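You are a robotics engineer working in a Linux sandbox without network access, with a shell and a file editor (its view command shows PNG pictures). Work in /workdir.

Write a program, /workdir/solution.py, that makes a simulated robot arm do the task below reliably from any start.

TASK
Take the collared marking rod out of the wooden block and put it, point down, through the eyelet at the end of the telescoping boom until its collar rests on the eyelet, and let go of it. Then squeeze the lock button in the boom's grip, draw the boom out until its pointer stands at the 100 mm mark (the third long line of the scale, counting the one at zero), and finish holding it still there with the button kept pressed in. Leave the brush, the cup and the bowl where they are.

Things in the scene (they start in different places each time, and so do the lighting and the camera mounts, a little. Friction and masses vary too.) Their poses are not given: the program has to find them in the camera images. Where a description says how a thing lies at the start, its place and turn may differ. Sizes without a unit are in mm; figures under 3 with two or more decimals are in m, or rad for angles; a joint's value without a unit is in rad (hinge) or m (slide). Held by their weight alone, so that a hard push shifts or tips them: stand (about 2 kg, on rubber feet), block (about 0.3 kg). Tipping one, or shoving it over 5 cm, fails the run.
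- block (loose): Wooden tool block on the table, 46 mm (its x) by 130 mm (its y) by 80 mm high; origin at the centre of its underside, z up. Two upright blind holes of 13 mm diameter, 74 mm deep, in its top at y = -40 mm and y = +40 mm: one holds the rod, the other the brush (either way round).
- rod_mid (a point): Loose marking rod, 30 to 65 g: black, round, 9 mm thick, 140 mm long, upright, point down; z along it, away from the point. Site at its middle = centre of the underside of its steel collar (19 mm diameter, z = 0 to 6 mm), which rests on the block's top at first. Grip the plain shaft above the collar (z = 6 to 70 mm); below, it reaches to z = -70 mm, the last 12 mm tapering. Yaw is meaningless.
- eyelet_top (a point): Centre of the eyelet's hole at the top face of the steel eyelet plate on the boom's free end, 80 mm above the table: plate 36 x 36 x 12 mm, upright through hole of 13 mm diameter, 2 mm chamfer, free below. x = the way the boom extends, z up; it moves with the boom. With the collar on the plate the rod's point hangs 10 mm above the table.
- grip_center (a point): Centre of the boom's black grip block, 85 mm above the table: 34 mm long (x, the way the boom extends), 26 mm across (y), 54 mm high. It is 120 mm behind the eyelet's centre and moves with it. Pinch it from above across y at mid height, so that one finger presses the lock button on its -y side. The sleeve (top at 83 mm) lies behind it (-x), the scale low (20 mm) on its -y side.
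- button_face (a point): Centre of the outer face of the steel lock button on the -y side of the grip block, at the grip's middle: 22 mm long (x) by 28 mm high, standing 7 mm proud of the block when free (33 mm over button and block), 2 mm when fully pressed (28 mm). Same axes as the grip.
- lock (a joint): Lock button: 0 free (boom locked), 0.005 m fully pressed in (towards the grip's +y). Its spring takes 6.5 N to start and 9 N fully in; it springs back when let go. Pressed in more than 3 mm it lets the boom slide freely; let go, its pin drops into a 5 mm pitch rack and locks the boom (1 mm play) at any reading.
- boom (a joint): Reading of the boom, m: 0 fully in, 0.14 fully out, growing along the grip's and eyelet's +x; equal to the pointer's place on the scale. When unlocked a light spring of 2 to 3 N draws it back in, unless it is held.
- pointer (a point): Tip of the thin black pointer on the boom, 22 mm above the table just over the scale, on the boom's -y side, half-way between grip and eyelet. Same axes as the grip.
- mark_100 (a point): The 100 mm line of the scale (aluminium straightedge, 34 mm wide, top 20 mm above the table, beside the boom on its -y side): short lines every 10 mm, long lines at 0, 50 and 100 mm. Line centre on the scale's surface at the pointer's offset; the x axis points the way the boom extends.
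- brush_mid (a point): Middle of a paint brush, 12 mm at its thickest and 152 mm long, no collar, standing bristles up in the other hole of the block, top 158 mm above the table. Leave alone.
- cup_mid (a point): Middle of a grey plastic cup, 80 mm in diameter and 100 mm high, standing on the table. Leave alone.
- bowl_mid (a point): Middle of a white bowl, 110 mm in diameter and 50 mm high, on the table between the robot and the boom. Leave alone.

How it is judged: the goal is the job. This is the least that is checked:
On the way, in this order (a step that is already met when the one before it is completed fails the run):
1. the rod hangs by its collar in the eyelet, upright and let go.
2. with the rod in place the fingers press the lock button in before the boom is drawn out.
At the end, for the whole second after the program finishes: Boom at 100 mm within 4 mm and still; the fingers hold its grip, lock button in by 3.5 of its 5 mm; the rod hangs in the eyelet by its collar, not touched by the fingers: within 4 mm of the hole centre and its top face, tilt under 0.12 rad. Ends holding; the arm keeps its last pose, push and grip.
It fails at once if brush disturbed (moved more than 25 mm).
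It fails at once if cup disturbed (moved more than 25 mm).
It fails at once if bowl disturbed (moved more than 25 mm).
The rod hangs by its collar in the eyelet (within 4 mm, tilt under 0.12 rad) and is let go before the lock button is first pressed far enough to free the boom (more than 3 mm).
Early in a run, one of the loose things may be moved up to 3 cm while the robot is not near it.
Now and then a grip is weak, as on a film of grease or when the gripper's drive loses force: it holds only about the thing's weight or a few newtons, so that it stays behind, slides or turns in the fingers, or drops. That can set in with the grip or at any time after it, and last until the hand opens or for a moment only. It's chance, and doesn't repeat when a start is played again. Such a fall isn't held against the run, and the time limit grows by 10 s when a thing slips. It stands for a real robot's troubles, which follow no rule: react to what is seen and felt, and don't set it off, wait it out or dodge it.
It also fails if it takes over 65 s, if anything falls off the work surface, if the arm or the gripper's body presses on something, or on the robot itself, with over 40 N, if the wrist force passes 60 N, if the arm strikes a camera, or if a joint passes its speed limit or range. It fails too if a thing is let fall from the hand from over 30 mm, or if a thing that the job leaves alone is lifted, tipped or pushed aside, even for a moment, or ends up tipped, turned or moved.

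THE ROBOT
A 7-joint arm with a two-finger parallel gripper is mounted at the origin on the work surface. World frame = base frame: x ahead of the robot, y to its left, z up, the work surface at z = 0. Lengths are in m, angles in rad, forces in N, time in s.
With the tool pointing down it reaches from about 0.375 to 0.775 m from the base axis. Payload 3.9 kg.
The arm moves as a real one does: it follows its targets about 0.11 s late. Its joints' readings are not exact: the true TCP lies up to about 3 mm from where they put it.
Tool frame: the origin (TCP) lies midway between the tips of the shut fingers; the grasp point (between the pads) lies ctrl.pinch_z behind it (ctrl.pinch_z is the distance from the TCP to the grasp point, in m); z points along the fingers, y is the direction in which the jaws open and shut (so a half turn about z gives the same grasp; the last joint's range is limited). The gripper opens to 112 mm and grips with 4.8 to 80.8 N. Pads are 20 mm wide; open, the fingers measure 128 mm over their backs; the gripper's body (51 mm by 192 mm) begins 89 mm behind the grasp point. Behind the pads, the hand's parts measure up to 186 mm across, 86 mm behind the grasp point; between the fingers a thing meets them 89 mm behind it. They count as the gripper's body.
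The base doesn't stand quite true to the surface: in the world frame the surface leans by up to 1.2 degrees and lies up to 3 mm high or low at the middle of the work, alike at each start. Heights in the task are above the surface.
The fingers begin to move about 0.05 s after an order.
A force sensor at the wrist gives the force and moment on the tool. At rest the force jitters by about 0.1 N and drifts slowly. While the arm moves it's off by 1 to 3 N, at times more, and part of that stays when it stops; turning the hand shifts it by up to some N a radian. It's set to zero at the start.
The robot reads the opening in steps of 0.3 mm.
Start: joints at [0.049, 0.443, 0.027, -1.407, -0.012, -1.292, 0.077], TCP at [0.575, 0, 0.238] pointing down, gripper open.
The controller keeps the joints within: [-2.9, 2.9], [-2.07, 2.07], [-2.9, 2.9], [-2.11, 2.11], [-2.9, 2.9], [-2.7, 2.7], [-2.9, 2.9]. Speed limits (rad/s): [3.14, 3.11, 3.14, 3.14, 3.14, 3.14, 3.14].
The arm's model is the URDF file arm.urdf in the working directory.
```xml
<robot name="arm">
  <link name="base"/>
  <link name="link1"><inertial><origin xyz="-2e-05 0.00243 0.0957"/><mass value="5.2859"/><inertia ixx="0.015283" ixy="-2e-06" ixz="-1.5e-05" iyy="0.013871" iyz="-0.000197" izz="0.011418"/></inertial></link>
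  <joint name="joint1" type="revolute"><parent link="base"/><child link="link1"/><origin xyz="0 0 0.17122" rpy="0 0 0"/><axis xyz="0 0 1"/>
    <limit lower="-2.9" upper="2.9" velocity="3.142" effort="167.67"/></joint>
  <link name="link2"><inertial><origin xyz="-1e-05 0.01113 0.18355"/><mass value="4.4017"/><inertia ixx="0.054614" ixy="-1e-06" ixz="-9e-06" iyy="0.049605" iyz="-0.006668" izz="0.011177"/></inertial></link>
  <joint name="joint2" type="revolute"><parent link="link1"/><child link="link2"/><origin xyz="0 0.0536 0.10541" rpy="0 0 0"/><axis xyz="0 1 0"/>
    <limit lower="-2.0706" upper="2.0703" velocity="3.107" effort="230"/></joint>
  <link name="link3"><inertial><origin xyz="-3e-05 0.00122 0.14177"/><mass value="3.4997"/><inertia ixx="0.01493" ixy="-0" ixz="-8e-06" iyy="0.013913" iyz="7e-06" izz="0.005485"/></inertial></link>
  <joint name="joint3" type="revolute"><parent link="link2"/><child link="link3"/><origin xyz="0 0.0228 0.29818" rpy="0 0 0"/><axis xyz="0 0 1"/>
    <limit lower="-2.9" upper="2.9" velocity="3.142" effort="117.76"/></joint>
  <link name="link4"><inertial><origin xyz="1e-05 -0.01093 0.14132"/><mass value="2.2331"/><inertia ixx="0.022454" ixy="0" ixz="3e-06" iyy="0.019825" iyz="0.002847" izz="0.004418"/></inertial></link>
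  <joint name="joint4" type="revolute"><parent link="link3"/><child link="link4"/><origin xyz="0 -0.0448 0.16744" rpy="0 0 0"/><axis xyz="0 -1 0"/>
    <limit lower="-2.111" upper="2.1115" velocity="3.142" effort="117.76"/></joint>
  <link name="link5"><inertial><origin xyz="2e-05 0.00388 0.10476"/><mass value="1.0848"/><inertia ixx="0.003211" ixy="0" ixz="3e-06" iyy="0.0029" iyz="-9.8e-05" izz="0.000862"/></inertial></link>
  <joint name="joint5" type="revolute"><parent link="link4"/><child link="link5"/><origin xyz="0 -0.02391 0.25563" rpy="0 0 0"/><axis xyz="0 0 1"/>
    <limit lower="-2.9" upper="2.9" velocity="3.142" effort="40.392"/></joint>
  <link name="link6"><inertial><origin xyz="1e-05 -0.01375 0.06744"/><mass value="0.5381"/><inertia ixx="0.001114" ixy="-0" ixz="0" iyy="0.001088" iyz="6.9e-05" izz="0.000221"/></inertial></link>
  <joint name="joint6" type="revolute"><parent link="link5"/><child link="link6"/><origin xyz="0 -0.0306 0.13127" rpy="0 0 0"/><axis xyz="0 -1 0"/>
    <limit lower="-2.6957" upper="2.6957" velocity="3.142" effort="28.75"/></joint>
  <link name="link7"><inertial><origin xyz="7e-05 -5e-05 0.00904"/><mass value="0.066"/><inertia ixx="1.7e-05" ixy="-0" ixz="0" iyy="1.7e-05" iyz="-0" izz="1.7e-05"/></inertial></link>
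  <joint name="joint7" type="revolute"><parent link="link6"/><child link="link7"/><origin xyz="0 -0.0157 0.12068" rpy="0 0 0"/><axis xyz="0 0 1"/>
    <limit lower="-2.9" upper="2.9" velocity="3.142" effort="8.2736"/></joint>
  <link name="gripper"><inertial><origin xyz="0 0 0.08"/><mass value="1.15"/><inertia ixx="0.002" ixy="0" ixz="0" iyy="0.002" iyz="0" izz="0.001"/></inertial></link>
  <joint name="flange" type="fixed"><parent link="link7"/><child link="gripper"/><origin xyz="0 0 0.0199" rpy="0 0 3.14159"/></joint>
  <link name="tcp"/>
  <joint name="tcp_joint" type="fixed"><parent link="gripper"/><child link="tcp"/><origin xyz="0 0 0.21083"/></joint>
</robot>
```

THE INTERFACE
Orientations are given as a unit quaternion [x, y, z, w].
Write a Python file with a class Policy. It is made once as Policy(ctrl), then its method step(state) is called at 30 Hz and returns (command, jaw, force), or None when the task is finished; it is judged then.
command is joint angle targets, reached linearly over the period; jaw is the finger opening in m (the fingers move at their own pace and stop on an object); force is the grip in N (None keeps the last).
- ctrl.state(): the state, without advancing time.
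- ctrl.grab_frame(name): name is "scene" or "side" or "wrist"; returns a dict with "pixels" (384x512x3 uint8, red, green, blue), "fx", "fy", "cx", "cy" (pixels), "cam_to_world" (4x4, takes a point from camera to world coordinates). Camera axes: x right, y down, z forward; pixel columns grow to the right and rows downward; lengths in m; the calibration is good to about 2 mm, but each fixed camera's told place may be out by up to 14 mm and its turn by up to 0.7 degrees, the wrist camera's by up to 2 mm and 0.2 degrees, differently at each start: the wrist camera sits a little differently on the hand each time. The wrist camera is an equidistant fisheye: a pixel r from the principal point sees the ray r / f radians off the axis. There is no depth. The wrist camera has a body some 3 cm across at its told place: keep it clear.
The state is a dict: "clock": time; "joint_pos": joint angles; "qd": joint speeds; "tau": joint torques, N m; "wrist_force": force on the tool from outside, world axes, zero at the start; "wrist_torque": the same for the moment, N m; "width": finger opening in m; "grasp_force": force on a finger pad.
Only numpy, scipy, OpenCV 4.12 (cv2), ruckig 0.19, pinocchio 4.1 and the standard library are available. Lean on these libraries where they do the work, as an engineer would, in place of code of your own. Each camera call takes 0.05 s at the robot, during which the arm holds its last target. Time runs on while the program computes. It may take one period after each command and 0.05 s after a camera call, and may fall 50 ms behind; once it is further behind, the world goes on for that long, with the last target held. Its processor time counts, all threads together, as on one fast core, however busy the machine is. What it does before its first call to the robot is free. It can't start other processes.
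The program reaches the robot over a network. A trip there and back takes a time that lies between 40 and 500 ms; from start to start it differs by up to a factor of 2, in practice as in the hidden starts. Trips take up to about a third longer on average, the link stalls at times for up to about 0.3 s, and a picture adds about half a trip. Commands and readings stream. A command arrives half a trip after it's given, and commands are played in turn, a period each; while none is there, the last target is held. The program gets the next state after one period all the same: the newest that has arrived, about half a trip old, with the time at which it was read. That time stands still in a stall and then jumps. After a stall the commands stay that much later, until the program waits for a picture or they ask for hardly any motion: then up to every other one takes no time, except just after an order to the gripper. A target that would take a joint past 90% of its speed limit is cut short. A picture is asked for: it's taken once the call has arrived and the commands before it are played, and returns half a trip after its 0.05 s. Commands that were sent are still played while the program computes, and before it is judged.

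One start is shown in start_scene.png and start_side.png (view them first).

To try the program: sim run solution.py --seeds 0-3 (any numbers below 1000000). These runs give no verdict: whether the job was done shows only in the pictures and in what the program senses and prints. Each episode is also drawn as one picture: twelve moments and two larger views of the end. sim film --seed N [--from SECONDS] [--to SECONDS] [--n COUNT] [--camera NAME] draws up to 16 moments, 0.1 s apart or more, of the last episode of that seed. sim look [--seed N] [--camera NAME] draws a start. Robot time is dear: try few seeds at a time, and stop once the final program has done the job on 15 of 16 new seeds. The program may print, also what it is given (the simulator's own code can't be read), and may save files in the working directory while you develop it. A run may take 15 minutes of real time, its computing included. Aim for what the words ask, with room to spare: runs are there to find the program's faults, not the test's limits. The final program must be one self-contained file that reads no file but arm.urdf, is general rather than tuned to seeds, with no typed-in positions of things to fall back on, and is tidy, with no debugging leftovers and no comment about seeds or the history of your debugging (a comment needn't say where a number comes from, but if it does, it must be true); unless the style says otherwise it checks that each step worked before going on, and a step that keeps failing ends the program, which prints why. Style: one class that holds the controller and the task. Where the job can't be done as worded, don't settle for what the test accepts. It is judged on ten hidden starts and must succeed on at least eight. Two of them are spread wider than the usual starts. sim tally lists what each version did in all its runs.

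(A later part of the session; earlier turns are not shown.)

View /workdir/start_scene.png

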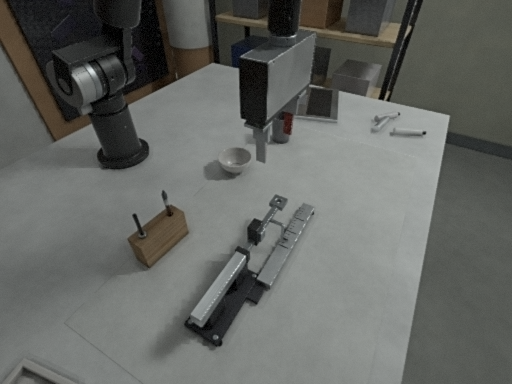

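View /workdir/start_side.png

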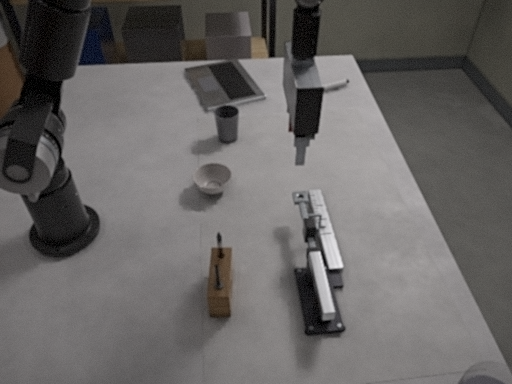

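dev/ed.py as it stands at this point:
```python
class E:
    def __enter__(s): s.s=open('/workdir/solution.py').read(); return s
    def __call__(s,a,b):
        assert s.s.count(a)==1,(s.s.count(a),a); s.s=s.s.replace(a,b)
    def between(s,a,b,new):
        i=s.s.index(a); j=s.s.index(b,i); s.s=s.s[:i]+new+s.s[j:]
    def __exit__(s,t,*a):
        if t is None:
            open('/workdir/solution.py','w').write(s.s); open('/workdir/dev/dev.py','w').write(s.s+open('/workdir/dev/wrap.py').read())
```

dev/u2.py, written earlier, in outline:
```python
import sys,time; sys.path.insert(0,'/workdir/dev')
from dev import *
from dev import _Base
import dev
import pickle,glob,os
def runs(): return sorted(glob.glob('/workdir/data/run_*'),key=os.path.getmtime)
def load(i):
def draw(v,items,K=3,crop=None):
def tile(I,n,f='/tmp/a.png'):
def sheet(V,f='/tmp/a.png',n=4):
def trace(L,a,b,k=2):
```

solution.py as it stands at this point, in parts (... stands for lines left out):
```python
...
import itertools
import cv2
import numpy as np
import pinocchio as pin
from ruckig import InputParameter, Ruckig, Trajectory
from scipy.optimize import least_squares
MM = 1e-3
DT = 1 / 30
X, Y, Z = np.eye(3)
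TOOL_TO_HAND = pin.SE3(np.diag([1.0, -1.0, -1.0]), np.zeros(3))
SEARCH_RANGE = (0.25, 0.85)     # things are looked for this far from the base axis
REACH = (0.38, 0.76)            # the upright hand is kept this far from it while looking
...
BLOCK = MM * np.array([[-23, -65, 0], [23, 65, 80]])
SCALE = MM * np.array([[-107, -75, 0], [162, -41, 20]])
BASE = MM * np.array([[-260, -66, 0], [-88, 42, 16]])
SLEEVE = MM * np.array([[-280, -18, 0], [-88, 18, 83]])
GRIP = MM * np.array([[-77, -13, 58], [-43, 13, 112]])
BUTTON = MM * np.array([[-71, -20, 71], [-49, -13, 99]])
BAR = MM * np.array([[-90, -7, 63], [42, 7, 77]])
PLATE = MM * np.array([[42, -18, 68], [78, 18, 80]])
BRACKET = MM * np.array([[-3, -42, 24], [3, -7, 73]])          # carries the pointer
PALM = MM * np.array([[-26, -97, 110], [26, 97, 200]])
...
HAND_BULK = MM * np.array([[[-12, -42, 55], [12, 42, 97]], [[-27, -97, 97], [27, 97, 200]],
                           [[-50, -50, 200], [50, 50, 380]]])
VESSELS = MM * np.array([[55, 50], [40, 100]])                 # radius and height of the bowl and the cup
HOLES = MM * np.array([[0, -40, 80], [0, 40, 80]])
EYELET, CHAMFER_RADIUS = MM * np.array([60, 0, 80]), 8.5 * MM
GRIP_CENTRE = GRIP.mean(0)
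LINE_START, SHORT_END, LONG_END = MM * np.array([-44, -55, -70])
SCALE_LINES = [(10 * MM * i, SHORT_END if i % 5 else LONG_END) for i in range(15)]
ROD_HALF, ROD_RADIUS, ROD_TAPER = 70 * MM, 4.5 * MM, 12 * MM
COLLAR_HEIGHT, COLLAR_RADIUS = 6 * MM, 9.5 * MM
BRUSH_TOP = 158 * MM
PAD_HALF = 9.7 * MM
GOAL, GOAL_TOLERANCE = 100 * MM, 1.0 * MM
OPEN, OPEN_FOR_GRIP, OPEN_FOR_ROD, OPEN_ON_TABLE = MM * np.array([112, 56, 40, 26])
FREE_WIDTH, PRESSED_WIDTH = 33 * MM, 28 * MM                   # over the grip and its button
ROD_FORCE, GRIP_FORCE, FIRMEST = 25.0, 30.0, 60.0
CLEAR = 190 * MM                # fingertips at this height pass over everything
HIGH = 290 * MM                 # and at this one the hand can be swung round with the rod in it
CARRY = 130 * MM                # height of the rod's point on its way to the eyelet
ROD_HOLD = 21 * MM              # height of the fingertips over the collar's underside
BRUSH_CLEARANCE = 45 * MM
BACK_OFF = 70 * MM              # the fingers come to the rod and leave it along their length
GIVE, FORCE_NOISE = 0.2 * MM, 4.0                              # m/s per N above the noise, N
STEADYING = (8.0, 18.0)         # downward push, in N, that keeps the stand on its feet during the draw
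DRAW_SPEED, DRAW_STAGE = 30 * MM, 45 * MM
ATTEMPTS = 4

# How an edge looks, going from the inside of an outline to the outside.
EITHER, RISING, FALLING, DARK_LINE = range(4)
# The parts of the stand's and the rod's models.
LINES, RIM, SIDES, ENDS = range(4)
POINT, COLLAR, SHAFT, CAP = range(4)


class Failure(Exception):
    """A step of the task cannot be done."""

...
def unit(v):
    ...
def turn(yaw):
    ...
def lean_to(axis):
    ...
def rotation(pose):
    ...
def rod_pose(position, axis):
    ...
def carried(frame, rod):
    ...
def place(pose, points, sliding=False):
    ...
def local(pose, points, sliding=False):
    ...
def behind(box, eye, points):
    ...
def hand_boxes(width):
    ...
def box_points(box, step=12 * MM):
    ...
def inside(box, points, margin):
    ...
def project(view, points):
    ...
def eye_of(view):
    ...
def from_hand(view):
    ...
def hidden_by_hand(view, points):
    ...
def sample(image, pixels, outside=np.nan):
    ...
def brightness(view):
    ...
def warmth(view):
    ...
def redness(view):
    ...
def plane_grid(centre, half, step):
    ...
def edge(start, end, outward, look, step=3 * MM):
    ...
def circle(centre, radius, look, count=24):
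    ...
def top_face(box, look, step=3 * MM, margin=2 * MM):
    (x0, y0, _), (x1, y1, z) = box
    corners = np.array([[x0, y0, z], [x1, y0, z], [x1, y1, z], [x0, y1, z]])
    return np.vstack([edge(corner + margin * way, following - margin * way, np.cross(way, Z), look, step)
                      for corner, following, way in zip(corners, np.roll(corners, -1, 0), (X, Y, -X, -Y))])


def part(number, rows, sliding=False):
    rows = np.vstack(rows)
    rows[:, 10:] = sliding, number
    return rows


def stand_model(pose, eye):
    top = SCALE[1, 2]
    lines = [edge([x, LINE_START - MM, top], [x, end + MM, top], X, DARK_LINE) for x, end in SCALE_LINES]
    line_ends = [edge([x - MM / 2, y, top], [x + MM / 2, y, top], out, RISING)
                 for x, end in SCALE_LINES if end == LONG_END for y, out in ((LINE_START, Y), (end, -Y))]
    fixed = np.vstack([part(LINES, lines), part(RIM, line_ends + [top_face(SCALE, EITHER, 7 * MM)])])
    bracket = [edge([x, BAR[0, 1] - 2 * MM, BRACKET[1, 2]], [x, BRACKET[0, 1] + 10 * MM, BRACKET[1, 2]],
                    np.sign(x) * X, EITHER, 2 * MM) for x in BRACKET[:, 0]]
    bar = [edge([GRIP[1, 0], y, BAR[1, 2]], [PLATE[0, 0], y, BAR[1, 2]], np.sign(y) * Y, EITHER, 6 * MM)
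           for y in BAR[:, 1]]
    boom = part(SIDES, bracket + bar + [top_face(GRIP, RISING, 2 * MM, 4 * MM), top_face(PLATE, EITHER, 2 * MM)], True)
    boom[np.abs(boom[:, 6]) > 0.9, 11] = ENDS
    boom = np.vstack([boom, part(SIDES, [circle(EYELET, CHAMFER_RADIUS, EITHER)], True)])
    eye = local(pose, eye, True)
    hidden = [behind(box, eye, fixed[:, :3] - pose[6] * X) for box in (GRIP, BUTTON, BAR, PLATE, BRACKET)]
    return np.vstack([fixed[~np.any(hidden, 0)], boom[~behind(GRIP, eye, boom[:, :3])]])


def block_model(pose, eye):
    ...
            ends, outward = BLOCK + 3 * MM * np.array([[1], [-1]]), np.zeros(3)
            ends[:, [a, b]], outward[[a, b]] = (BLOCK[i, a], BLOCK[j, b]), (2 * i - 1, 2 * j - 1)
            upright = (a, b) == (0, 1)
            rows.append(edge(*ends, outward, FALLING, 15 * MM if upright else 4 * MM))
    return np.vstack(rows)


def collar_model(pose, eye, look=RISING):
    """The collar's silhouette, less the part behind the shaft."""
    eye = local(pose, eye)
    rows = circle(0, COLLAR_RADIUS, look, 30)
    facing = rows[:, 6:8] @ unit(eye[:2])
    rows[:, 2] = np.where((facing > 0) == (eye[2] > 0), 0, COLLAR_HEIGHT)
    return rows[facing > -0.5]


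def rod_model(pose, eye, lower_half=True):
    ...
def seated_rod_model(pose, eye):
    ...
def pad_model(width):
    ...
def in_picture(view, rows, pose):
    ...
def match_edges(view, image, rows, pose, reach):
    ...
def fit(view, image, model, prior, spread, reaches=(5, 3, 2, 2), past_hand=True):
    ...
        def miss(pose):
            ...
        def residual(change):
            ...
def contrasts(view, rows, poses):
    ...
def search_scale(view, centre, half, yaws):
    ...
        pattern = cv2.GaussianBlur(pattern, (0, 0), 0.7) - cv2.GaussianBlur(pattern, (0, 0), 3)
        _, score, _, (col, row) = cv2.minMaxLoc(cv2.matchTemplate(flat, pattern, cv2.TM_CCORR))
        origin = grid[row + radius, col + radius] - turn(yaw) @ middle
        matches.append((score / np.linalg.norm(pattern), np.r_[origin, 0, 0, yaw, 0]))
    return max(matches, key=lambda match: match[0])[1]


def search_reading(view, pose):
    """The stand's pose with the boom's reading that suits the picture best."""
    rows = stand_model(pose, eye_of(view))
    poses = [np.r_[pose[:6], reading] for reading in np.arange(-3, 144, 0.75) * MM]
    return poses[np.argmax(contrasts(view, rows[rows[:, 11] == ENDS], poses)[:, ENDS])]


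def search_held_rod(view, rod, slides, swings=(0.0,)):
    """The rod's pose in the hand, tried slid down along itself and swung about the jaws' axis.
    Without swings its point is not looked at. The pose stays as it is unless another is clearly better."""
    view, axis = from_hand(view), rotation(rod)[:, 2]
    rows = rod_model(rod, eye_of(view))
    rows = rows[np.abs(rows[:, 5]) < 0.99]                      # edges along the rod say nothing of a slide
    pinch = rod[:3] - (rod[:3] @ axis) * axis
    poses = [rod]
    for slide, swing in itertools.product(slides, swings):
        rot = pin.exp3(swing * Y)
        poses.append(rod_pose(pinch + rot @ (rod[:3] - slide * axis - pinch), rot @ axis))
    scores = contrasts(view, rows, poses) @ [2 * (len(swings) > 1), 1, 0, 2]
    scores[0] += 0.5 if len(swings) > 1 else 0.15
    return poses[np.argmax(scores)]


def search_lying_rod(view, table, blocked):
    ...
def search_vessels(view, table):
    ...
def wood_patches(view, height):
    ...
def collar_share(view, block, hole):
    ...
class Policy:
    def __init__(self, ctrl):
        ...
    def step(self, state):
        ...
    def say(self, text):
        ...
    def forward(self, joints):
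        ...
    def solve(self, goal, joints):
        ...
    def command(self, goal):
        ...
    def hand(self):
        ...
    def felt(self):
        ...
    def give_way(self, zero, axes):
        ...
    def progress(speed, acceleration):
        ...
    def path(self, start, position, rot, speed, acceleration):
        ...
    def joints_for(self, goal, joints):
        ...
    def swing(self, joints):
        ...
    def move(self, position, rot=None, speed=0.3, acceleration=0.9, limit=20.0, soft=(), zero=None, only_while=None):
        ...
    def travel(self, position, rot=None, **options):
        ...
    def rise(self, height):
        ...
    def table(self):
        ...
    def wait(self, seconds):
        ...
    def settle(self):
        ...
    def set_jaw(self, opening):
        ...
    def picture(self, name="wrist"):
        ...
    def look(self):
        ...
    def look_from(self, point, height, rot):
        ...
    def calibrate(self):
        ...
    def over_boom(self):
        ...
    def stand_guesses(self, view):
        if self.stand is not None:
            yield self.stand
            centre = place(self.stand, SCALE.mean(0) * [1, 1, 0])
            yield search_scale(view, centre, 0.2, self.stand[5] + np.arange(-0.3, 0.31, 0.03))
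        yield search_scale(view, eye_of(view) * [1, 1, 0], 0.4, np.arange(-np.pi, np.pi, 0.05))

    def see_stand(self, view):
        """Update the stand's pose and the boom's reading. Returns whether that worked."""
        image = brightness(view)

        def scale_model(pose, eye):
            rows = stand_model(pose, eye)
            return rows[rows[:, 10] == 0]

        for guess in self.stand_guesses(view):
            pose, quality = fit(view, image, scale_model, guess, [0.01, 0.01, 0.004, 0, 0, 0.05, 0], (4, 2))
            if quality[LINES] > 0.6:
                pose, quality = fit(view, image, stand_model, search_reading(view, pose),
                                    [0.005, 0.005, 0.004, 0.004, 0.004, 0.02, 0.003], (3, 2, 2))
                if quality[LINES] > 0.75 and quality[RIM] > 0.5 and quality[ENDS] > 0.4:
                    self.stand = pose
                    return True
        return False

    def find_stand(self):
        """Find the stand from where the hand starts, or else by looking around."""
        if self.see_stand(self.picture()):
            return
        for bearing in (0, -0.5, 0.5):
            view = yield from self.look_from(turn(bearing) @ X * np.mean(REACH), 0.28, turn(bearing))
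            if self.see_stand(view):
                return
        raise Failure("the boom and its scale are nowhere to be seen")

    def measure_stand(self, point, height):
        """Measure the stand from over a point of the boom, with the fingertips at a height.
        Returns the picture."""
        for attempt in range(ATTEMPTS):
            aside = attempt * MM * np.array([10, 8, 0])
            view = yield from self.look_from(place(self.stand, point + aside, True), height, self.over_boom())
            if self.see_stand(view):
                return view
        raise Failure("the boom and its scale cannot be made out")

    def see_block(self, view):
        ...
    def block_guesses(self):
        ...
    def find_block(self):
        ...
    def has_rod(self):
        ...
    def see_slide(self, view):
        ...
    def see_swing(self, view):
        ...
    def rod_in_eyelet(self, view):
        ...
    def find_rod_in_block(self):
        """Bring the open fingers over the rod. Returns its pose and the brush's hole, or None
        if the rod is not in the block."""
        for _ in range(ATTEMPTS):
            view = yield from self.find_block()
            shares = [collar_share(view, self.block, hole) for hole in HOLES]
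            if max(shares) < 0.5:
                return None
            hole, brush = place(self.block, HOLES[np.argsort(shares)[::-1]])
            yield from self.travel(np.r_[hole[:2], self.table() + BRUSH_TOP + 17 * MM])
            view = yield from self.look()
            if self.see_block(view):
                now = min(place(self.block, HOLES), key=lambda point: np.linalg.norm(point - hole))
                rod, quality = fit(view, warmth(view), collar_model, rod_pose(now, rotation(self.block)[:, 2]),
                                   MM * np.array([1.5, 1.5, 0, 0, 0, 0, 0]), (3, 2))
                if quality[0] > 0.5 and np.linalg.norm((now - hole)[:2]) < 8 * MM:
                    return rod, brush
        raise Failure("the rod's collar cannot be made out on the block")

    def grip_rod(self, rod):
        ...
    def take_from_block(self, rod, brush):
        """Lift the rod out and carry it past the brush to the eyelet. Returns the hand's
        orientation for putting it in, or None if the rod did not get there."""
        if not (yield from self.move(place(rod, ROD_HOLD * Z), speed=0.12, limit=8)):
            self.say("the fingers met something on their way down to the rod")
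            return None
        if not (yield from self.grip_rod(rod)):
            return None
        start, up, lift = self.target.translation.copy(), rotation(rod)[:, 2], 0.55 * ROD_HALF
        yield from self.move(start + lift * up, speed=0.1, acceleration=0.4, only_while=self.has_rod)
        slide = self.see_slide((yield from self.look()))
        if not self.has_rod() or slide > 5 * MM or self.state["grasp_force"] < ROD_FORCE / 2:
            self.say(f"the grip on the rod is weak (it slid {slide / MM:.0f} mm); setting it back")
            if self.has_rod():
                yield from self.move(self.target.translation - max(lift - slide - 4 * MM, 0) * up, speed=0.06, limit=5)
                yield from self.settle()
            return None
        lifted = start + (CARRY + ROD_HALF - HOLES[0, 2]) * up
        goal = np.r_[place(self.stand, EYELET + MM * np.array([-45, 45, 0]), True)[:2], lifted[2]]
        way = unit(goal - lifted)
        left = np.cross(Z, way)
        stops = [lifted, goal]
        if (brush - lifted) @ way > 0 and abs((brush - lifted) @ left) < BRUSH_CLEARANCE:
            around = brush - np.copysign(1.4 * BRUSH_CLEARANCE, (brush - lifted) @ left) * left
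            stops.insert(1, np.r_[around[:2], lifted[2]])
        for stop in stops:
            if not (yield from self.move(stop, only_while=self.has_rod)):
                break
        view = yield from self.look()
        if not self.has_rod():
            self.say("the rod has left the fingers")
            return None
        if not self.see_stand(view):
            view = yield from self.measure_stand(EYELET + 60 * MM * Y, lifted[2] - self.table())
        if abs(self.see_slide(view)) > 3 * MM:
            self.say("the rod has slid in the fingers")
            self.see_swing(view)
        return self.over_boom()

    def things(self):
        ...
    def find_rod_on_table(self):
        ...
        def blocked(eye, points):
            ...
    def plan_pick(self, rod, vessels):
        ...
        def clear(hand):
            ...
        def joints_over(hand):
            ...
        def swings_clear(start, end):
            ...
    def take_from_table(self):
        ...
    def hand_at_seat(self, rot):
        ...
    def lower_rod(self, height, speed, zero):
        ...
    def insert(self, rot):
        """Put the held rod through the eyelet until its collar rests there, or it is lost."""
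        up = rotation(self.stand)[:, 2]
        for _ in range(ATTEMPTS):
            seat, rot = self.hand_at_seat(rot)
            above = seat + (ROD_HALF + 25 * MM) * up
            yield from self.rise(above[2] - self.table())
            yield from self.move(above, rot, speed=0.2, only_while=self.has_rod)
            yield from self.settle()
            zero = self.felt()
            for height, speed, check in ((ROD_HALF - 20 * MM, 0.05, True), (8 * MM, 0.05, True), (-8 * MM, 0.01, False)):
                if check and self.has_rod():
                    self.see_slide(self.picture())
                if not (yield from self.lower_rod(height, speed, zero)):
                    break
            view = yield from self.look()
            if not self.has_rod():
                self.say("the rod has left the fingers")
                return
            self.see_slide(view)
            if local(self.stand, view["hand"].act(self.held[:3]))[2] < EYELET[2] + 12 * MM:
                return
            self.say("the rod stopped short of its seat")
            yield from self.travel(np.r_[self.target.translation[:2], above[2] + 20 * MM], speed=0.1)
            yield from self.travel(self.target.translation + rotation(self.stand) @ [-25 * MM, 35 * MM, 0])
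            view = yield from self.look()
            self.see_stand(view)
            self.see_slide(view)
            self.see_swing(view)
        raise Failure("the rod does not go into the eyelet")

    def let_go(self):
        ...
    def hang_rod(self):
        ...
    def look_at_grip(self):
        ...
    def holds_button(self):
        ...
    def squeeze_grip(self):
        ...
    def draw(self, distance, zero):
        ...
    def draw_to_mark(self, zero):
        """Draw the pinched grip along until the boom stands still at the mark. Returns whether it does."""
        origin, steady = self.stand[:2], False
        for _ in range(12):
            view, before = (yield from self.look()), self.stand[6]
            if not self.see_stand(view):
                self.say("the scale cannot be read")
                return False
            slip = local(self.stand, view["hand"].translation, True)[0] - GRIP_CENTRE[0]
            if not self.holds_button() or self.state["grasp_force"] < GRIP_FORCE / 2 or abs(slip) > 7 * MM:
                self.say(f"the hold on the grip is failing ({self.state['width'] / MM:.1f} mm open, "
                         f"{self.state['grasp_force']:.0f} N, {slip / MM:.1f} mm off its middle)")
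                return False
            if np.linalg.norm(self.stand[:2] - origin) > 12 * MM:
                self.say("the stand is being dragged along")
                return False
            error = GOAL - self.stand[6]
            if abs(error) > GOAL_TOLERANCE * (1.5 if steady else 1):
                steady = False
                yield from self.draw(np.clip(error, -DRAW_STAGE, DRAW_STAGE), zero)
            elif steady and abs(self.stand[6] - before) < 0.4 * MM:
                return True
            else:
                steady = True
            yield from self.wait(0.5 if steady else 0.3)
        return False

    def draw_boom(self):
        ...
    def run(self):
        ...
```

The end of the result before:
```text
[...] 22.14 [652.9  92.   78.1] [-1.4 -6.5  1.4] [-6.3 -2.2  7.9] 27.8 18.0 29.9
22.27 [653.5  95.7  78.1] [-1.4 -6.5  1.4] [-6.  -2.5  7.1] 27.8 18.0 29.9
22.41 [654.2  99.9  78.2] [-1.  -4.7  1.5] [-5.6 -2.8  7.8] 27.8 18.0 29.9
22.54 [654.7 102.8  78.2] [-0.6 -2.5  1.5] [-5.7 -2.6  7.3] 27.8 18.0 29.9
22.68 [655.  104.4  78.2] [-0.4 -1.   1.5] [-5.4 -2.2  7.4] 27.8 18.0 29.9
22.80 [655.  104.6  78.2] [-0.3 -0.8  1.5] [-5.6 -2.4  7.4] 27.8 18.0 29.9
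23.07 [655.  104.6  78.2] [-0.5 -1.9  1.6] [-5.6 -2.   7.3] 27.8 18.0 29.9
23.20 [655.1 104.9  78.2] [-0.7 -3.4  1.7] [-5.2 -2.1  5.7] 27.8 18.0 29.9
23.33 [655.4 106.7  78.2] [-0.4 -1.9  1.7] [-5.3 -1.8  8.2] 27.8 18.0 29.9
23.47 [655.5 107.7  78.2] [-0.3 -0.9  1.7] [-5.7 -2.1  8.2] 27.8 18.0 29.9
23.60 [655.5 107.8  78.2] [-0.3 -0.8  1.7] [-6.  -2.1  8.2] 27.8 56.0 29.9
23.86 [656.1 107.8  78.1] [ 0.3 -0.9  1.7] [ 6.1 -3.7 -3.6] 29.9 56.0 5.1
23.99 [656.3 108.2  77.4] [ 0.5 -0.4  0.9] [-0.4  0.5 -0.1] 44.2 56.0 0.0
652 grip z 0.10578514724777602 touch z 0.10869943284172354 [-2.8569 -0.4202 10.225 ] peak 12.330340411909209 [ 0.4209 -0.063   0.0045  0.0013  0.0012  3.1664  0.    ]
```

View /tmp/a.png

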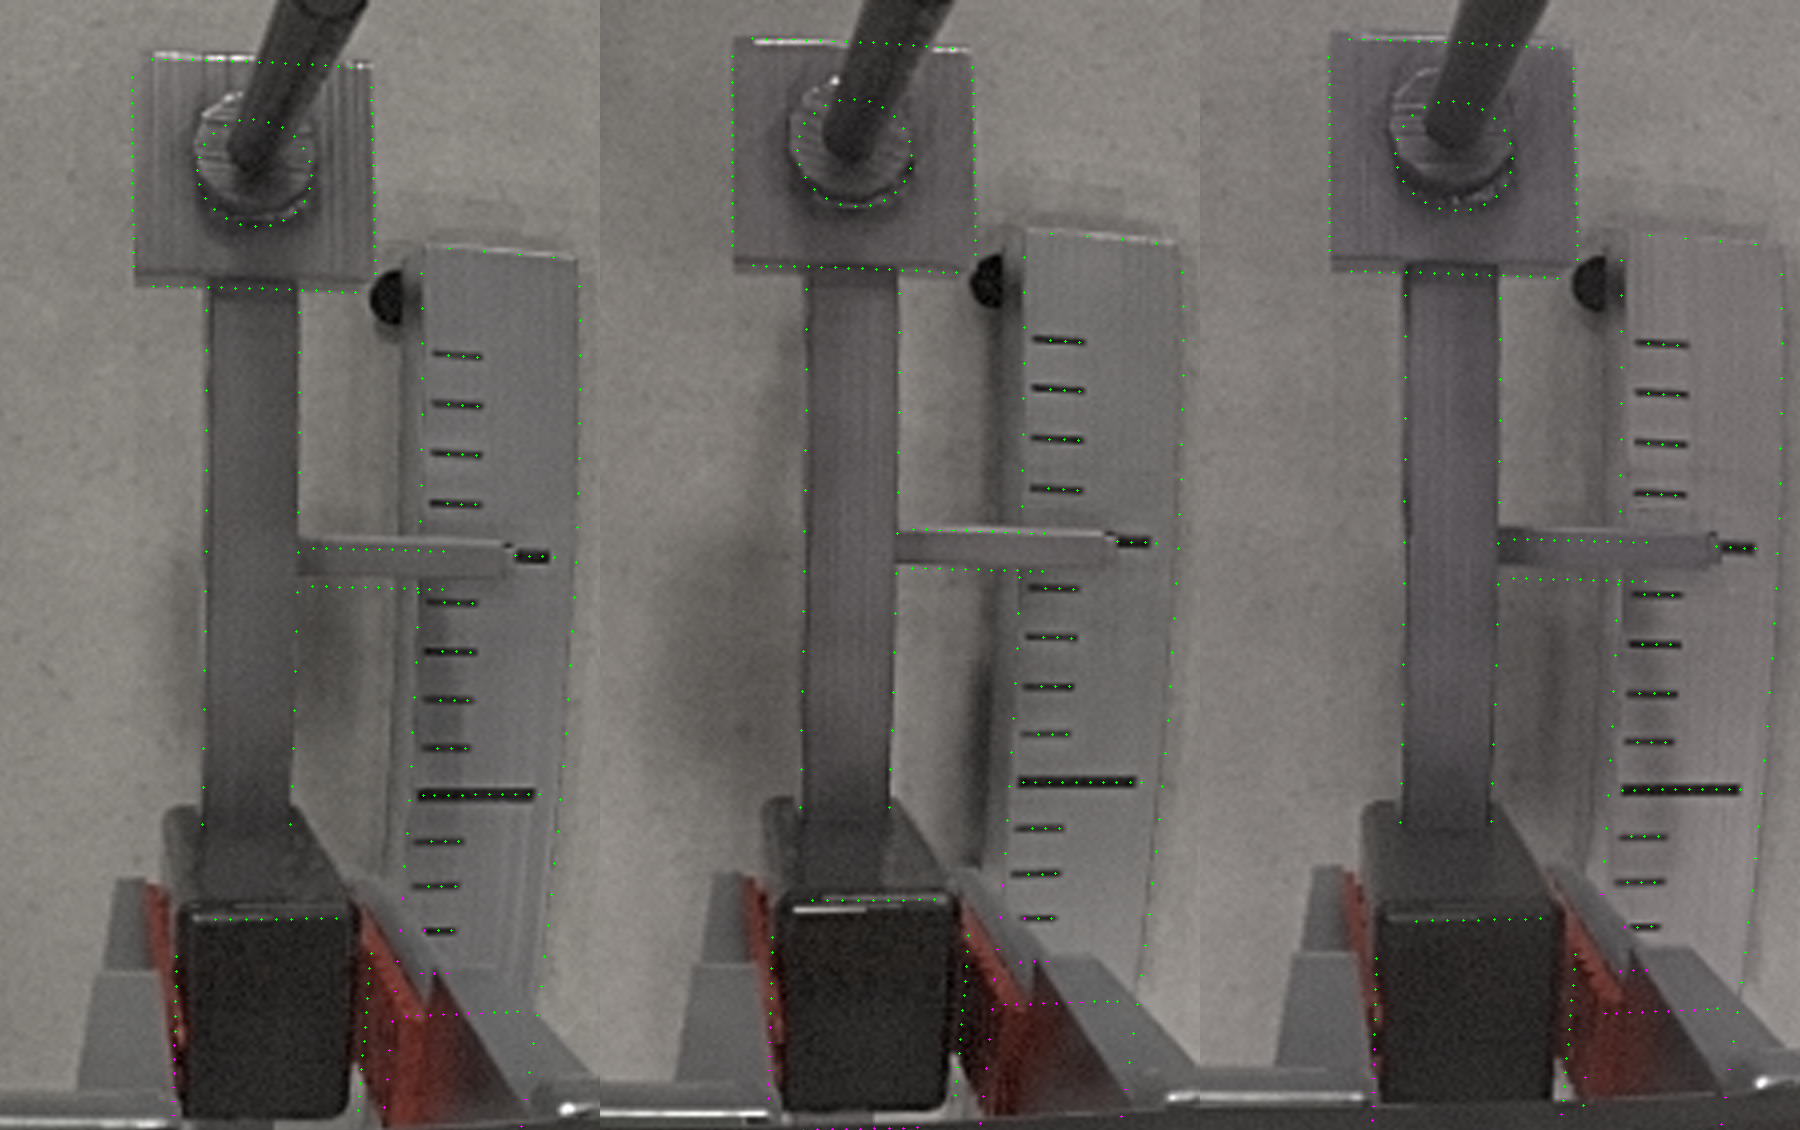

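```bash
cd /workdir/dev; python - <<'EOF'
from ed import E
with E() as e:
    e("LINES, RIM, SIDES, ENDS = range(4)","LINES, GRIP_TOP, PLATE_EDGES, BRACKET_EDGES = range(4)")
    e.between("def stand_model","def collar_model",'''def scale_model(pose, eye):
    top = SCALE[1, 2]
    lines = [edge([x, LINE_START - MM, top], [x, end + MM, top], X, DARK_LINE) for x, end in SCALE_LINES]
    ends = [edge([x - MM / 2, y, top], [x + MM / 2, y, top], out, RISING)
            for x, end in SCALE_LINES for y, out in ((LINE_START, Y), (end, -Y))]
    rows, eye = part(LINES, lines + ends + [top_face(SCALE, EITHER, 10 * MM)]), local(pose, eye, True)
    hidden = [behind(box, eye, rows[:, :3] - pose[6] * X) for box in (GRIP, BUTTON, BAR, PLATE, BRACKET)]
    return rows[~np.any(hidden, 0)]


def boom_model(pose, eye):
    eye = local(pose, eye, True)
    plate = np.vstack([silhouette(PLATE, eye, EITHER, 2 * MM), circle(EYELET, CHAMFER_RADIUS, EITHER, 16)])
    bracket = [edge([x, BAR[0, 1] - 2 * MM, BRACKET[1, 2]], [x, BRACKET[0, 1] + 2 * MM, BRACKET[1, 2]],
                    np.sign(x) * X, EITHER, MM) for x in BRACKET[:, 0]]
    rows = np.vstack([part(GRIP_TOP, [top_face(GRIP, RISING, 2 * MM, 4 * MM)], True),
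                      part(PLATE_EDGES, [plate[~behind(BAR, eye, plate[:, :3])]], True),
                      part(BRACKET_EDGES, bracket, True)])
    return rows[~behind(GRIP, eye, rows[:, :3])]


def stand_model(pose, eye):
    return np.vstack([scale_model(pose, eye), boom_model(pose, eye)])


def block_model(pose, eye):
    return silhouette(BLOCK, local(pose, eye), FALLING, 4 * MM)


''')
    e('''def part(number''','''def silhouette(box, eye, look, step):
    """The edges of a box between a face that is seen and one that is not."""
    rows = []
    for (a, b), (i, j) in itertools.product(((0, 1), (1, 2), (2, 0)), np.ndindex(2, 2)):
        if ((eye[a] > box[i, a]) == i) != ((eye[b] > box[j, b]) == j):
            ends, outward = box + 2 * MM * np.array([[1], [-1]]), np.zeros(3)
            ends[:, [a, b]], outward[[a, b]] = (box[i, a], box[j, b]), (2 * i - 1, 2 * j - 1)
            upright = (a, b) == (0, 1)
            rows.append(edge(*ends, outward, look, 4 * step if upright else step))
    return np.vstack(rows)


def part(number''')
    e.between("def search_reading","def search_held_rod",'''def search_reading(view, pose, expected):
    """The stand's pose with the boom's reading that suits the picture best, favouring
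    those near the expected one if there is one."""
    readings = np.arange(-3, 144, 0.75) * MM
    poses = [np.r_[pose[:6], reading] for reading in readings]
    rows = boom_model(np.r_[pose[:6], GOAL / 2 if expected is None else expected], eye_of(view))
    scores = contrasts(view, rows, poses).sum(1)
    return poses[np.argmax(scores if expected is None else scores + 0.4 * (np.abs(readings - expected) < 8 * MM))]


''')
    e.between("    def see_stand","    def find_stand",'''    def see_stand(self, view, holding=False):
        """Update the stand's pose and the boom's reading. Returns whether that worked."""
        image = brightness(view)
        for guess in self.stand_guesses(view):
            pose, quality = fit(view, image, scale_model, guess, [0.01, 0.01, 0.004, 0, 0, 0.05, 0], (4, 2))
            if quality[LINES] < 0.6:
                continue
            expected = None if self.stand is None else self.stand[6]
            if holding:
                expected = local(pose, view["hand"].translation)[0] - GRIP_CENTRE[0]
            pose, quality = fit(view, image, stand_model, search_reading(view, pose, expected),
                                [0.005, 0.005, 0.004, 0.004, 0.004, 0.02, 0.003], (3, 2, 2))
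            if quality[LINES] > 0.7 and quality[GRIP_TOP:].sum() > 1.1:
                self.stand = pose
                return True
        return False

''')
    e.between("        for attempt in range(ATTEMPTS):\n            aside",'        raise Failure("the boom and its scale cannot','''        for _ in range(ATTEMPTS):
            spot = place(self.stand, point, True)
            view = yield from self.look_from(spot, height, self.over_boom())
            if not self.see_stand(view):
                point = point + MM * np.array([8, 8, 0])
            elif np.linalg.norm(place(self.stand, point, True) - spot) < 15 * MM:
                return view
''')
    e('''            if not self.see_stand(view):
                self.say("the scale cannot''','''            if not self.see_stand(view, holding=True):
                self.say("the scale cannot''')
EOF
cd ..; cat > dev/t6.py <<'EOF'
from u2 import *
import collections
dev.VERBOSE=False
R=collections.defaultdict(list)
for f in runs()[int(sys.argv[1]):]:
    V,L=load(f); print(f)
    for i,v in enumerate(V):
        if v['name']!='wrist': continue
        st=V[min(i+1,len(V)-1)]['stand']
        if st is None: continue
        e=local(st,eye_of(v),True); w=v['width']; hold=abs(w-.028)<.002
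        if abs(e[1])>.11 or (w<.012 and v['hand'].translation[2]<.215): continue
        p=pol(v); p.stand=st.copy(); ok=p.see_stand(v,hold); s=p.stand; img=brightness(v)
        _,q=fit(v,img,stand_model,s,[0]*7,(2,))
        bs=[]
        for k in (1,2,3):
            def m(po,ey): r=boom_model(po,ey); return r[r[:,11]==k]
            bs.append(fit(v,img,m,s,[0,0,0,0,0,0,.003],(3,2))[0][6]-s[6])
        sc=contrasts(v,boom_model(s,eye_of(v)),[np.r_[s[:6],b] for b in np.arange(-3,144,.75)*MM]).sum(1); far=abs(np.arange(-3,144,.75)*MM-s[6])>.008
        print(i,ok,'H' if hold else ' ',(e*1e3).round(),'z %.1f'%(s[2]*1e3),s[3:5].round(3),'b %.1f'%(s[6]*1e3),(np.array(bs)*1e3).round(1),q.round(2),'score %.2f %.2f'%(sc[~far].max(),sc[far].max()))
        r=stand_model(s,eye_of(v)); P=place(s,r[:,:3],r[:,10]); r=r[~hidden_by_hand(v,P)]; P=place(s,r[:,:3],r[:,10])
        px,n,fo=match_edges(v,img,r,s,3); d=np.sum((px-project(v,P))*n,1)*np.linalg.norm(P-eye_of(v),axis=1)/310*1e3
        g=collections.defaultdict(list)
        for row,dd,ff in zip(r,d,fo):
            if ff: g[(int(row[11]),int(row[9]),tuple(row[6:9].round().astype(int).tolist()), round(row[1]*1e3) if row[11]==0 and abs(row[7])>.9 else 0)].append(dd)
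        for k in g: R[k].append(np.median(g[k]))
for k in sorted(R): print(k,len(R[k]),np.percentile(R[k],[15,50,85]).round(2))
EOF
python dev/t6.py 0
```

```text
/workdir/data/run_2163321.pkl
0 True   [-29. -51. 425.] z 3.7 [0.007 0.005] b 49.6 [ 0.7  0.  -0.1] [0.88 0.98 0.89 1.  ] score 2.26 1.07
5 True   [ 73.  87. 409.] z 2.2 [-0.004 -0.001] b 49.9 [ 0.1 -0.3  0.1] [0.93 0.25 0.96 1.  ] score 1.59 0.92
8 True   [ 27.  19. 355.] z 3.6 [-0.003 -0.001] b 49.4 [ 0.9 -0.  -0. ] [0.91 0.62 0.82 0.95] score 2.13 1.14
9 True   [ 12.  19. 263.] z 3.6 [-0.005 -0.001] b 48.8 [ 0.2 -0.2  0. ] [0.81 0.79 0.74 0.77] score 2.03 1.19
10 True H [  1.  23. 260.] z 3.9 [-0.003  0.001] b 47.3 [ 0.5 -0.1  0. ] [0.79 0.32 0.71 0.89] score 1.72 1.11
11 True H [  1.  22. 261.] z 4.7 [-0.012 -0.001] b 75.9 [ 0.1 -0.1  0. ] [0.87 0.54 0.73 0.79] score 1.55 0.88
12 True H [ 13.  23. 261.] z 4.5 [-0.009 -0.001] b 87.5 [ 0.1 -0.1  0. ] [0.84 0.62 0.71 0.9 ] score 1.70 0.90
/workdir/data/run_216872648.pkl
1 True   [  6. -38. 426.] z 1.5 [0.005 0.01 ] b 19.5 [ 0.2  0.1 -0.1] [0.95 0.69 0.93 0.98] score 2.53 1.12
7 True   [ 58.  41. 410.] z 2.3 [0.004 0.003] b 20.0 [ 0.2 -0.1  0.1] [0.94 0.3  0.75 0.94] score 1.53 0.96
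9 True   [ 15.  16. 368.] z 1.6 [-0.001 -0.001] b 19.1 [ 1.1  0.1 -0.1] [0.91 0.45 0.99 0.77] score 2.13 1.06
/workdir/data/run_216872652.pkl
1 True   [ 75.  -4. 426.] z 1.8 [0.003 0.013] b 28.2 [-1.1 -0.1  0.1] [0.99 0.57 0.82 0.97] score 1.43 0.91
9 True   [ 14.  18. 370.] z -0.5 [-0.004  0.006] b 28.2 [ 0.3  1.3 -0.2] [0.93 1.   0.7  0.76] score 1.75 0.96
10 True H [ 14.  24. 258.] z 4.0 [0.007 0.02 ] b 27.7 [-1.3 -0.   0.1] [0.94 0.21 0.55 0.71] score 0.99 0.84
11 True H [ 13.  25. 257.] z 4.3 [-0.009  0.006] b 93.6 [ 0.2  0.  -0.3] [0.87 0.79 0.7  0.66] score 1.28 1.02
12 True H [  9.  23. 259.] z 4.5 [-0.011  0.007] b 91.6 [ 0.3  0.2 -0.2] [0.85 0.75 0.67 0.81] score 1.24 0.98
13 True H [ 12.  22. 258.] z 3.9 [-0.001  0.001] b 98.0 [-0.7  0.1 -0.2] [0.84 0.5  0.73 0.66] score 1.19 0.89
14 True H [ 13.  22. 259.] z 3.3 [-0.011  0.003] b 101.5 [ 0.2  0.2 -0.2] [0.86 0.88 0.71 0.82] score 1.30 0.93
15 True H [ 13.  22. 259.] z 3.4 [-0.011  0.004] b 101.6 [ 0.2  0.2 -0.2] [0.87 0.88 0.71 0.74] score 1.30 0.95
/workdir/data/run_216872660.pkl
1 True   [ 45. -24. 426.] z -0.0 [-0.009  0.005] b 33.4 [ 0.4  0.1 -0.2] [0.95 0.9  0.82 0.81] score 1.81 1.06
7 True   [ 79.  89. 401.] z 5.7 [-0.001 -0.001] b 34.1 [-0.6  0.5  0.1] [0.9  0.38 0.79 0.56] score 1.38 1.03
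9 True   [ 13.  16. 367.] z 5.5 [-0.002  0.003] b 35.0 [ 0.1  0.  -0. ] [0.94 0.64 0.86 0.69] score 1.86 1.02
10 True H [ 14.  22. 262.] z 5.6 [ 0.001 -0.002] b 32.7 [-1.3  0.4  1. ] [0.89 0.31 0.3  0.73] score 0.86 0.73
11 True H [ 14.  22. 262.] z 5.7 [-0.002 -0.003] b 97.3 [-0.3  0.4  0.6] [0.82 0.7  0.74 0.73] score 1.37 0.86
12 True H [ 14.  22. 262.] z 6.0 [-0.002 -0.003] b 100.1 [-0.5 -0.   1.4] [0.81 0.71 0.68 0.02] score 1.31 1.08
13 True H [ 14.  22. 262.] z 5.9 [-0.003 -0.002] b 101.5 [-0.3  0.1  0.1] [0.8  0.61 0.75 0.77] score 1.31 0.94
/workdir/data/run_216872647.pkl
1 True   [-83. -18. 426.] z 0.5 [0.015 0.006] b 55.7 [-0.1 -0.3  0.1] [0.96 0.76 0.84 0.77] score 1.74 1.14
7 True   [ 57.  82. 401.] z 4.6 [ 0.002 -0.002] b 53.5 [-1.2  0.1  0. ] [0.85 0.58 0.82 0.85] score 1.61 1.18
9 True   [ 16.  13. 367.] z 3.9 [0.001 0.002] b 55.1 [ 0.1 -0.1  0.1] [0.93 0.74 0.75 0.63] score 1.68 1.05
10 True H [ 15.  23. 262.] z 4.7 [ 0.002 -0.005] b 52.1 [-1.7  0.4  0. ] [0.82 0.65 0.77 0.6 ] score 1.26 0.94
11 True H [ 14.  24. 262.] z 5.1 [ 0.003 -0.001] b 57.0 [-1.6  0.3  0.1] [0.79 0.75 0.78 0.48] score 1.45 0.88
12 True H [ 14.  24. 262.] z 5.1 [-0.001 -0.007] b 101.5 [-0.6  0.3  0. ] [0.79 0.71 0.75 0.53] score 1.38 1.00
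13 True H [ 14.  24. 262.] z 4.9 [-0.    -0.005] b 101.5 [-0.4  0.3  0. ] [0.8  0.75 0.71 0.5 ] score 1.37 1.00
14 True   [ 20.  14. 366.] z 5.4 [-0.     0.005] b 98.2 [-0.5 -0.2  0.1] [0.94 0.45 0.79 0.66] score 1.57 1.07
15 True H [ 12.  22. 263.] z 3.0 [-0.002 -0.005] b 97.9 [ 0.  -0.1  0.1] [0.85 0.77 0.78 0.79] score 1.79 1.04
16 True H [ 12.  22. 263.] z 3.2 [-0.003 -0.005] b 97.8 [ 0.1 -0.2  0.1] [0.78 0.85 0.81 0.73] score 1.79 1.00
17 True H [ 12.  24. 262.] z 6.6 [-0.008 -0.001] b 97.6 [ 0.6 -0.1 -0. ] [0.79 0.62 0.67 0.73] score 1.55 0.99
18 True H [ 13.  24. 262.] z 7.3 [ 0.005 -0.003] b 100.4 [ 0.5  0.4 -0. ] [0.83 0.55 0.75 0.79] score 1.46 1.04
19 True H [ 13.  24. 263.] z 7.3 [-0.004 -0.002] b 99.8 [ 0.2 -0.2  0. ] [0.82 0.62 0.68 0.76] score 1.50 1.06
20 True H [ 11.  24. 262.] z 8.1 [ 0.001 -0.001] b 100.6 [-1.   0.3  0. ] [0.81 0.54 0.75 0.73] score 1.43 1.00
21 True H [ 11.  24. 262.] z 7.9 [ 0.001 -0.001] b 100.6 [ 0.9 -0.   0. ] [0.81 0.54 0.74 0.73] score 1.48 1.02
/workdir/data/run_217479318.pkl
1 True   [ 48. -23. 424.] z 3.6 [-0.004  0.014] b 33.3 [-1.4 -0.   0.5] [0.97 0.52 0.8  0.9 ] score 1.71 1.06
7 True   [ 97.  89. 409.] z 5.1 [-0.004  0.002] b 34.8 [ 0.  -0.4  0. ] [0.88 0.11 0.75 0.87] score 1.08 0.84
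11 True   [ 14.  15. 366.] z 5.2 [-0.004  0.005] b 34.7 [ 0.2 -0.1 -0. ] [0.91 0.57 0.71 0.79] score 1.80 1.06
12 True H [ 12.  22. 262.] z 6.1 [-0.    -0.002] b 32.7 [-1.  -0.1  0. ] [0.9  0.33 0.33 0.53] score 0.90 0.72
13 True H [ 10.  22. 263.] z 5.4 [-0.011 -0.011] b 76.5 [ 0.2 -0.2  0. ] [0.81 0.88 0.79 0.89] score 1.54 0.92
14 True H [108.  23. 262.] z 5.7 [-0.007 -0.004] b 99.2 [-0.4 -0.3  0.1] [0.79 0.87 0.64 0.58] score 1.34 1.01
15 True   [ 13.  15. 365.] z 6.0 [0.001 0.001] b 100.2 [-0.7  0.   0. ] [0.9  0.55 0.   0.9 ] score 1.30 0.71
/workdir/data/run_217479638.pkl
1 True   [  6. -38. 426.] z 1.5 [0.005 0.01 ] b 19.5 [ 0.2  0.1 -0.1] [0.95 0.69 0.93 0.98] score 2.53 1.12
7 True   [ 78.  41. 412.] z 0.8 [ 0.001 -0.   ] b 18.1 [ 0.  -0.1  0.2] [0.89 0.   0.72 0.66] score 1.46 0.93
11 True   [ 15.  15. 367.] z 1.8 [0.003 0.001] b 19.8 [ 0.1  0.3 -0.2] [0.94 0.52 0.79 0.71] score 2.14 1.12
12 True H [ 11.  23. 261.] z 4.6 [-0.001  0.013] b 17.1 [-0.5  0.3  0.9] [0.88 0.42 0.62 0.52] score 1.66 1.30
13 True H [ 11.  24. 260.] z 3.0 [-0.001  0.001] b 61.8 [-0.6 -0.   0. ] [0.71 0.27 0.81 0.97] score 1.49 0.94
14 True H [ 11.  24. 261.] z 2.6 [ 0.001 -0.003] b 100.1 [-0.6  0.1  0. ] [0.73 0.32 0.81 0.82] score 1.11 0.83
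15 True H [ 11.  24. 261.] z 2.1 [-0.003 -0.009] b 99.6 [ 0.7  0.  -0. ] [0.79 0.65 0.81 0.81] score 1.46 0.97
/workdir/data/run_217479449.pkl
1 True   [-83. -18. 426.] z 0.5 [0.015 0.006] b 55.7 [-0.1 -0.3  0.1] [0.96 0.76 0.84 0.76] score 1.74 1.14
7 True   [ 77.  83. 406.] z 5.1 [0.005 0.005] b 53.6 [-0.9 -0.1  0.1] [0.85 0.33 0.76 0.73] score 1.38 1.13
11 True   [ 19.  15. 365.] z 5.0 [0.011 0.004] b 54.1 [-0.3  1.2  0.2] [0.91 0.48 0.81 0.79] score 1.55 1.06
12 True H [ 13.  22. 264.] z 4.5 [ 0.005 -0.001] b 53.1 [-1.7  0.2  0. ] [0.76 0.75 0.86 0.84] score 1.37 0.93
13 True H [ 13.  23. 264.] z 4.6 [ 0.002 -0.003] b 97.4 [-0.3  0.4  0.1] [0.83 0.71 0.77 0.73] score 1.50 0.95
14 True H [109.  23. 264.] z 4.7 [ 0.002 -0.004] b 100.7 [-0.1  0.3  0.1] [0.81 0.71 0.75 0.87] score 1.39 1.01
15 True   [ 18.  15. 365.] z 4.8 [ 0.001 -0.001] b 100.0 [ 0.  0. -0.] [0.9  0.5  0.   0.74] score 1.23 0.82
/workdir/data/run_217479652.pkl
1 True   [ 75.  -4. 426.] z 1.8 [0.003 0.013] b 28.2 [-1.1 -0.1  0.1] [0.99 0.57 0.82 0.97] score 1.43 0.91
7 True   [ 92.  91. 406.] z 2.4 [0.004 0.015] b 36.4 [ 0.4  2.6 -0.1] [0.86 0.24 0.42 0.6 ] score 0.85 0.77
11 True   [ 16.  17. 368.] z 2.2 [-0.002  0.011] b 28.7 [ 0.3  0.6 -0.1] [0.94 0.71 0.79 0.87] score 1.72 0.96
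12 True H [ 13.  23. 259.] z 4.6 [-0.     0.019] b 27.8 [-1.2  0.2 -0. ] [0.88 0.24 0.53 0.69] score 0.94 0.87
13 True H [ 12.  24. 259.] z 3.6 [-0.003  0.012] b 77.9 [ 0.1 -0.6 -0. ] [0.84 0.45 0.57 0.63] score 1.07 0.85
14 True H [ 12.  24. 259.] z 3.7 [-0.005  0.011] b 106.6 [-0. -1.  0.] [0.8  0.45 0.6  0.6 ] score 1.09 0.86
15 True H [ 12.  24. 259.] z 3.8 [-0.004  0.011] b 106.6 [-0.  -2.2  0. ] [0.81 0.47 0.63 0.61] score 1.10 0.87
(0, 0, (-1, 0, 0), 0) 21 [-0.09  0.14  1.15]
(0, 0, (0, -1, 0), -75) 68 [-0.13  0.18  0.59]
(0, 0, (0, 1, 0), -41) 68 [-0.8  -0.41 -0.06]
(0, 0, (1, 0, 0), 0) 61 [0.24 0.83 1.56]
(0, 1, (0, -1, 0), -70) 68 [-0.93 -0.35 -0.04]
(0, 1, (0, -1, 0), -55) 68 [-0.98 -0.54 -0.25]
(0, 1, (0, 1, 0), -44) 68 [0.04 0.43 0.72]
(0, 3, (1, 0, 0), 0) 68 [-0.02 -0.    0.02]
(1, 1, (-1, 0, 0), 0) 34 [-2.11 -0.77 -0.03]
(1, 1, (0, -1, 0), 0) 66 [-1.2  -0.21  0.  ]
(1, 1, (0, 1, 0), 0) 61 [-1.03 -0.24 -0.01]
(1, 1, (1, 0, 0), 0) 67 [-1.25 -0.26  0.21]
(2, 0, (-1, -1, 0), 0) 66 [-1.57 -0.46  0.49]
(2, 0, (-1, 0, -1), 0) 55 [-0.86 -0.22  0.21]
(2, 0, (-1, 0, 0), 0) 66 [-1.19 -0.23  0.45]
(2, 0, (-1, 0, 1), 0) 12 [-1.43 -1.16 -0.39]
(2, 0, (-1, 1, 0), 0) 65 [-1.53 -0.68  0.47]
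(2, 0, (0, -1, -1), 0) 7 [-1.   -0.31  0.13]
(2, 0, (0, -1, 0), 0) 66 [-0.79  0.07  0.6 ]
(2, 0, (0, -1, 1), 0) 59 [-0.08 -0.01  0.13]
(2, 0, (0, 1, -1), 0) 50 [-0.33 -0.14  0.01]
(2, 0, (0, 1, 0), 0) 66 [-1.55  0.04  0.8 ]
(2, 0, (0, 1, 1), 0) 16 [-0.31 -0.16 -0.05]
(2, 0, (1, -1, 0), 0) 58 [-1.32 -0.6   0.56]
(2, 0, (1, 0, -1), 0) 2 [-1.98 -1.22 -0.45]
(2, 0, (1, 0, 0), 0) 66 [-1.06 -0.26  1.08]
(2, 0, (1, 0, 1), 0) 63 [-0.99 -0.25 -0.02]
(2, 0, (1, 1, 0), 0) 65 [-1.33 -0.03  0.77]
(3, 0, (-1, 0, 0), 0) 68 [-0.82 -0.06  0.2 ]
(3, 0, (1, 0, 0), 0) 68 [-0.27 -0.03  0.07]
```

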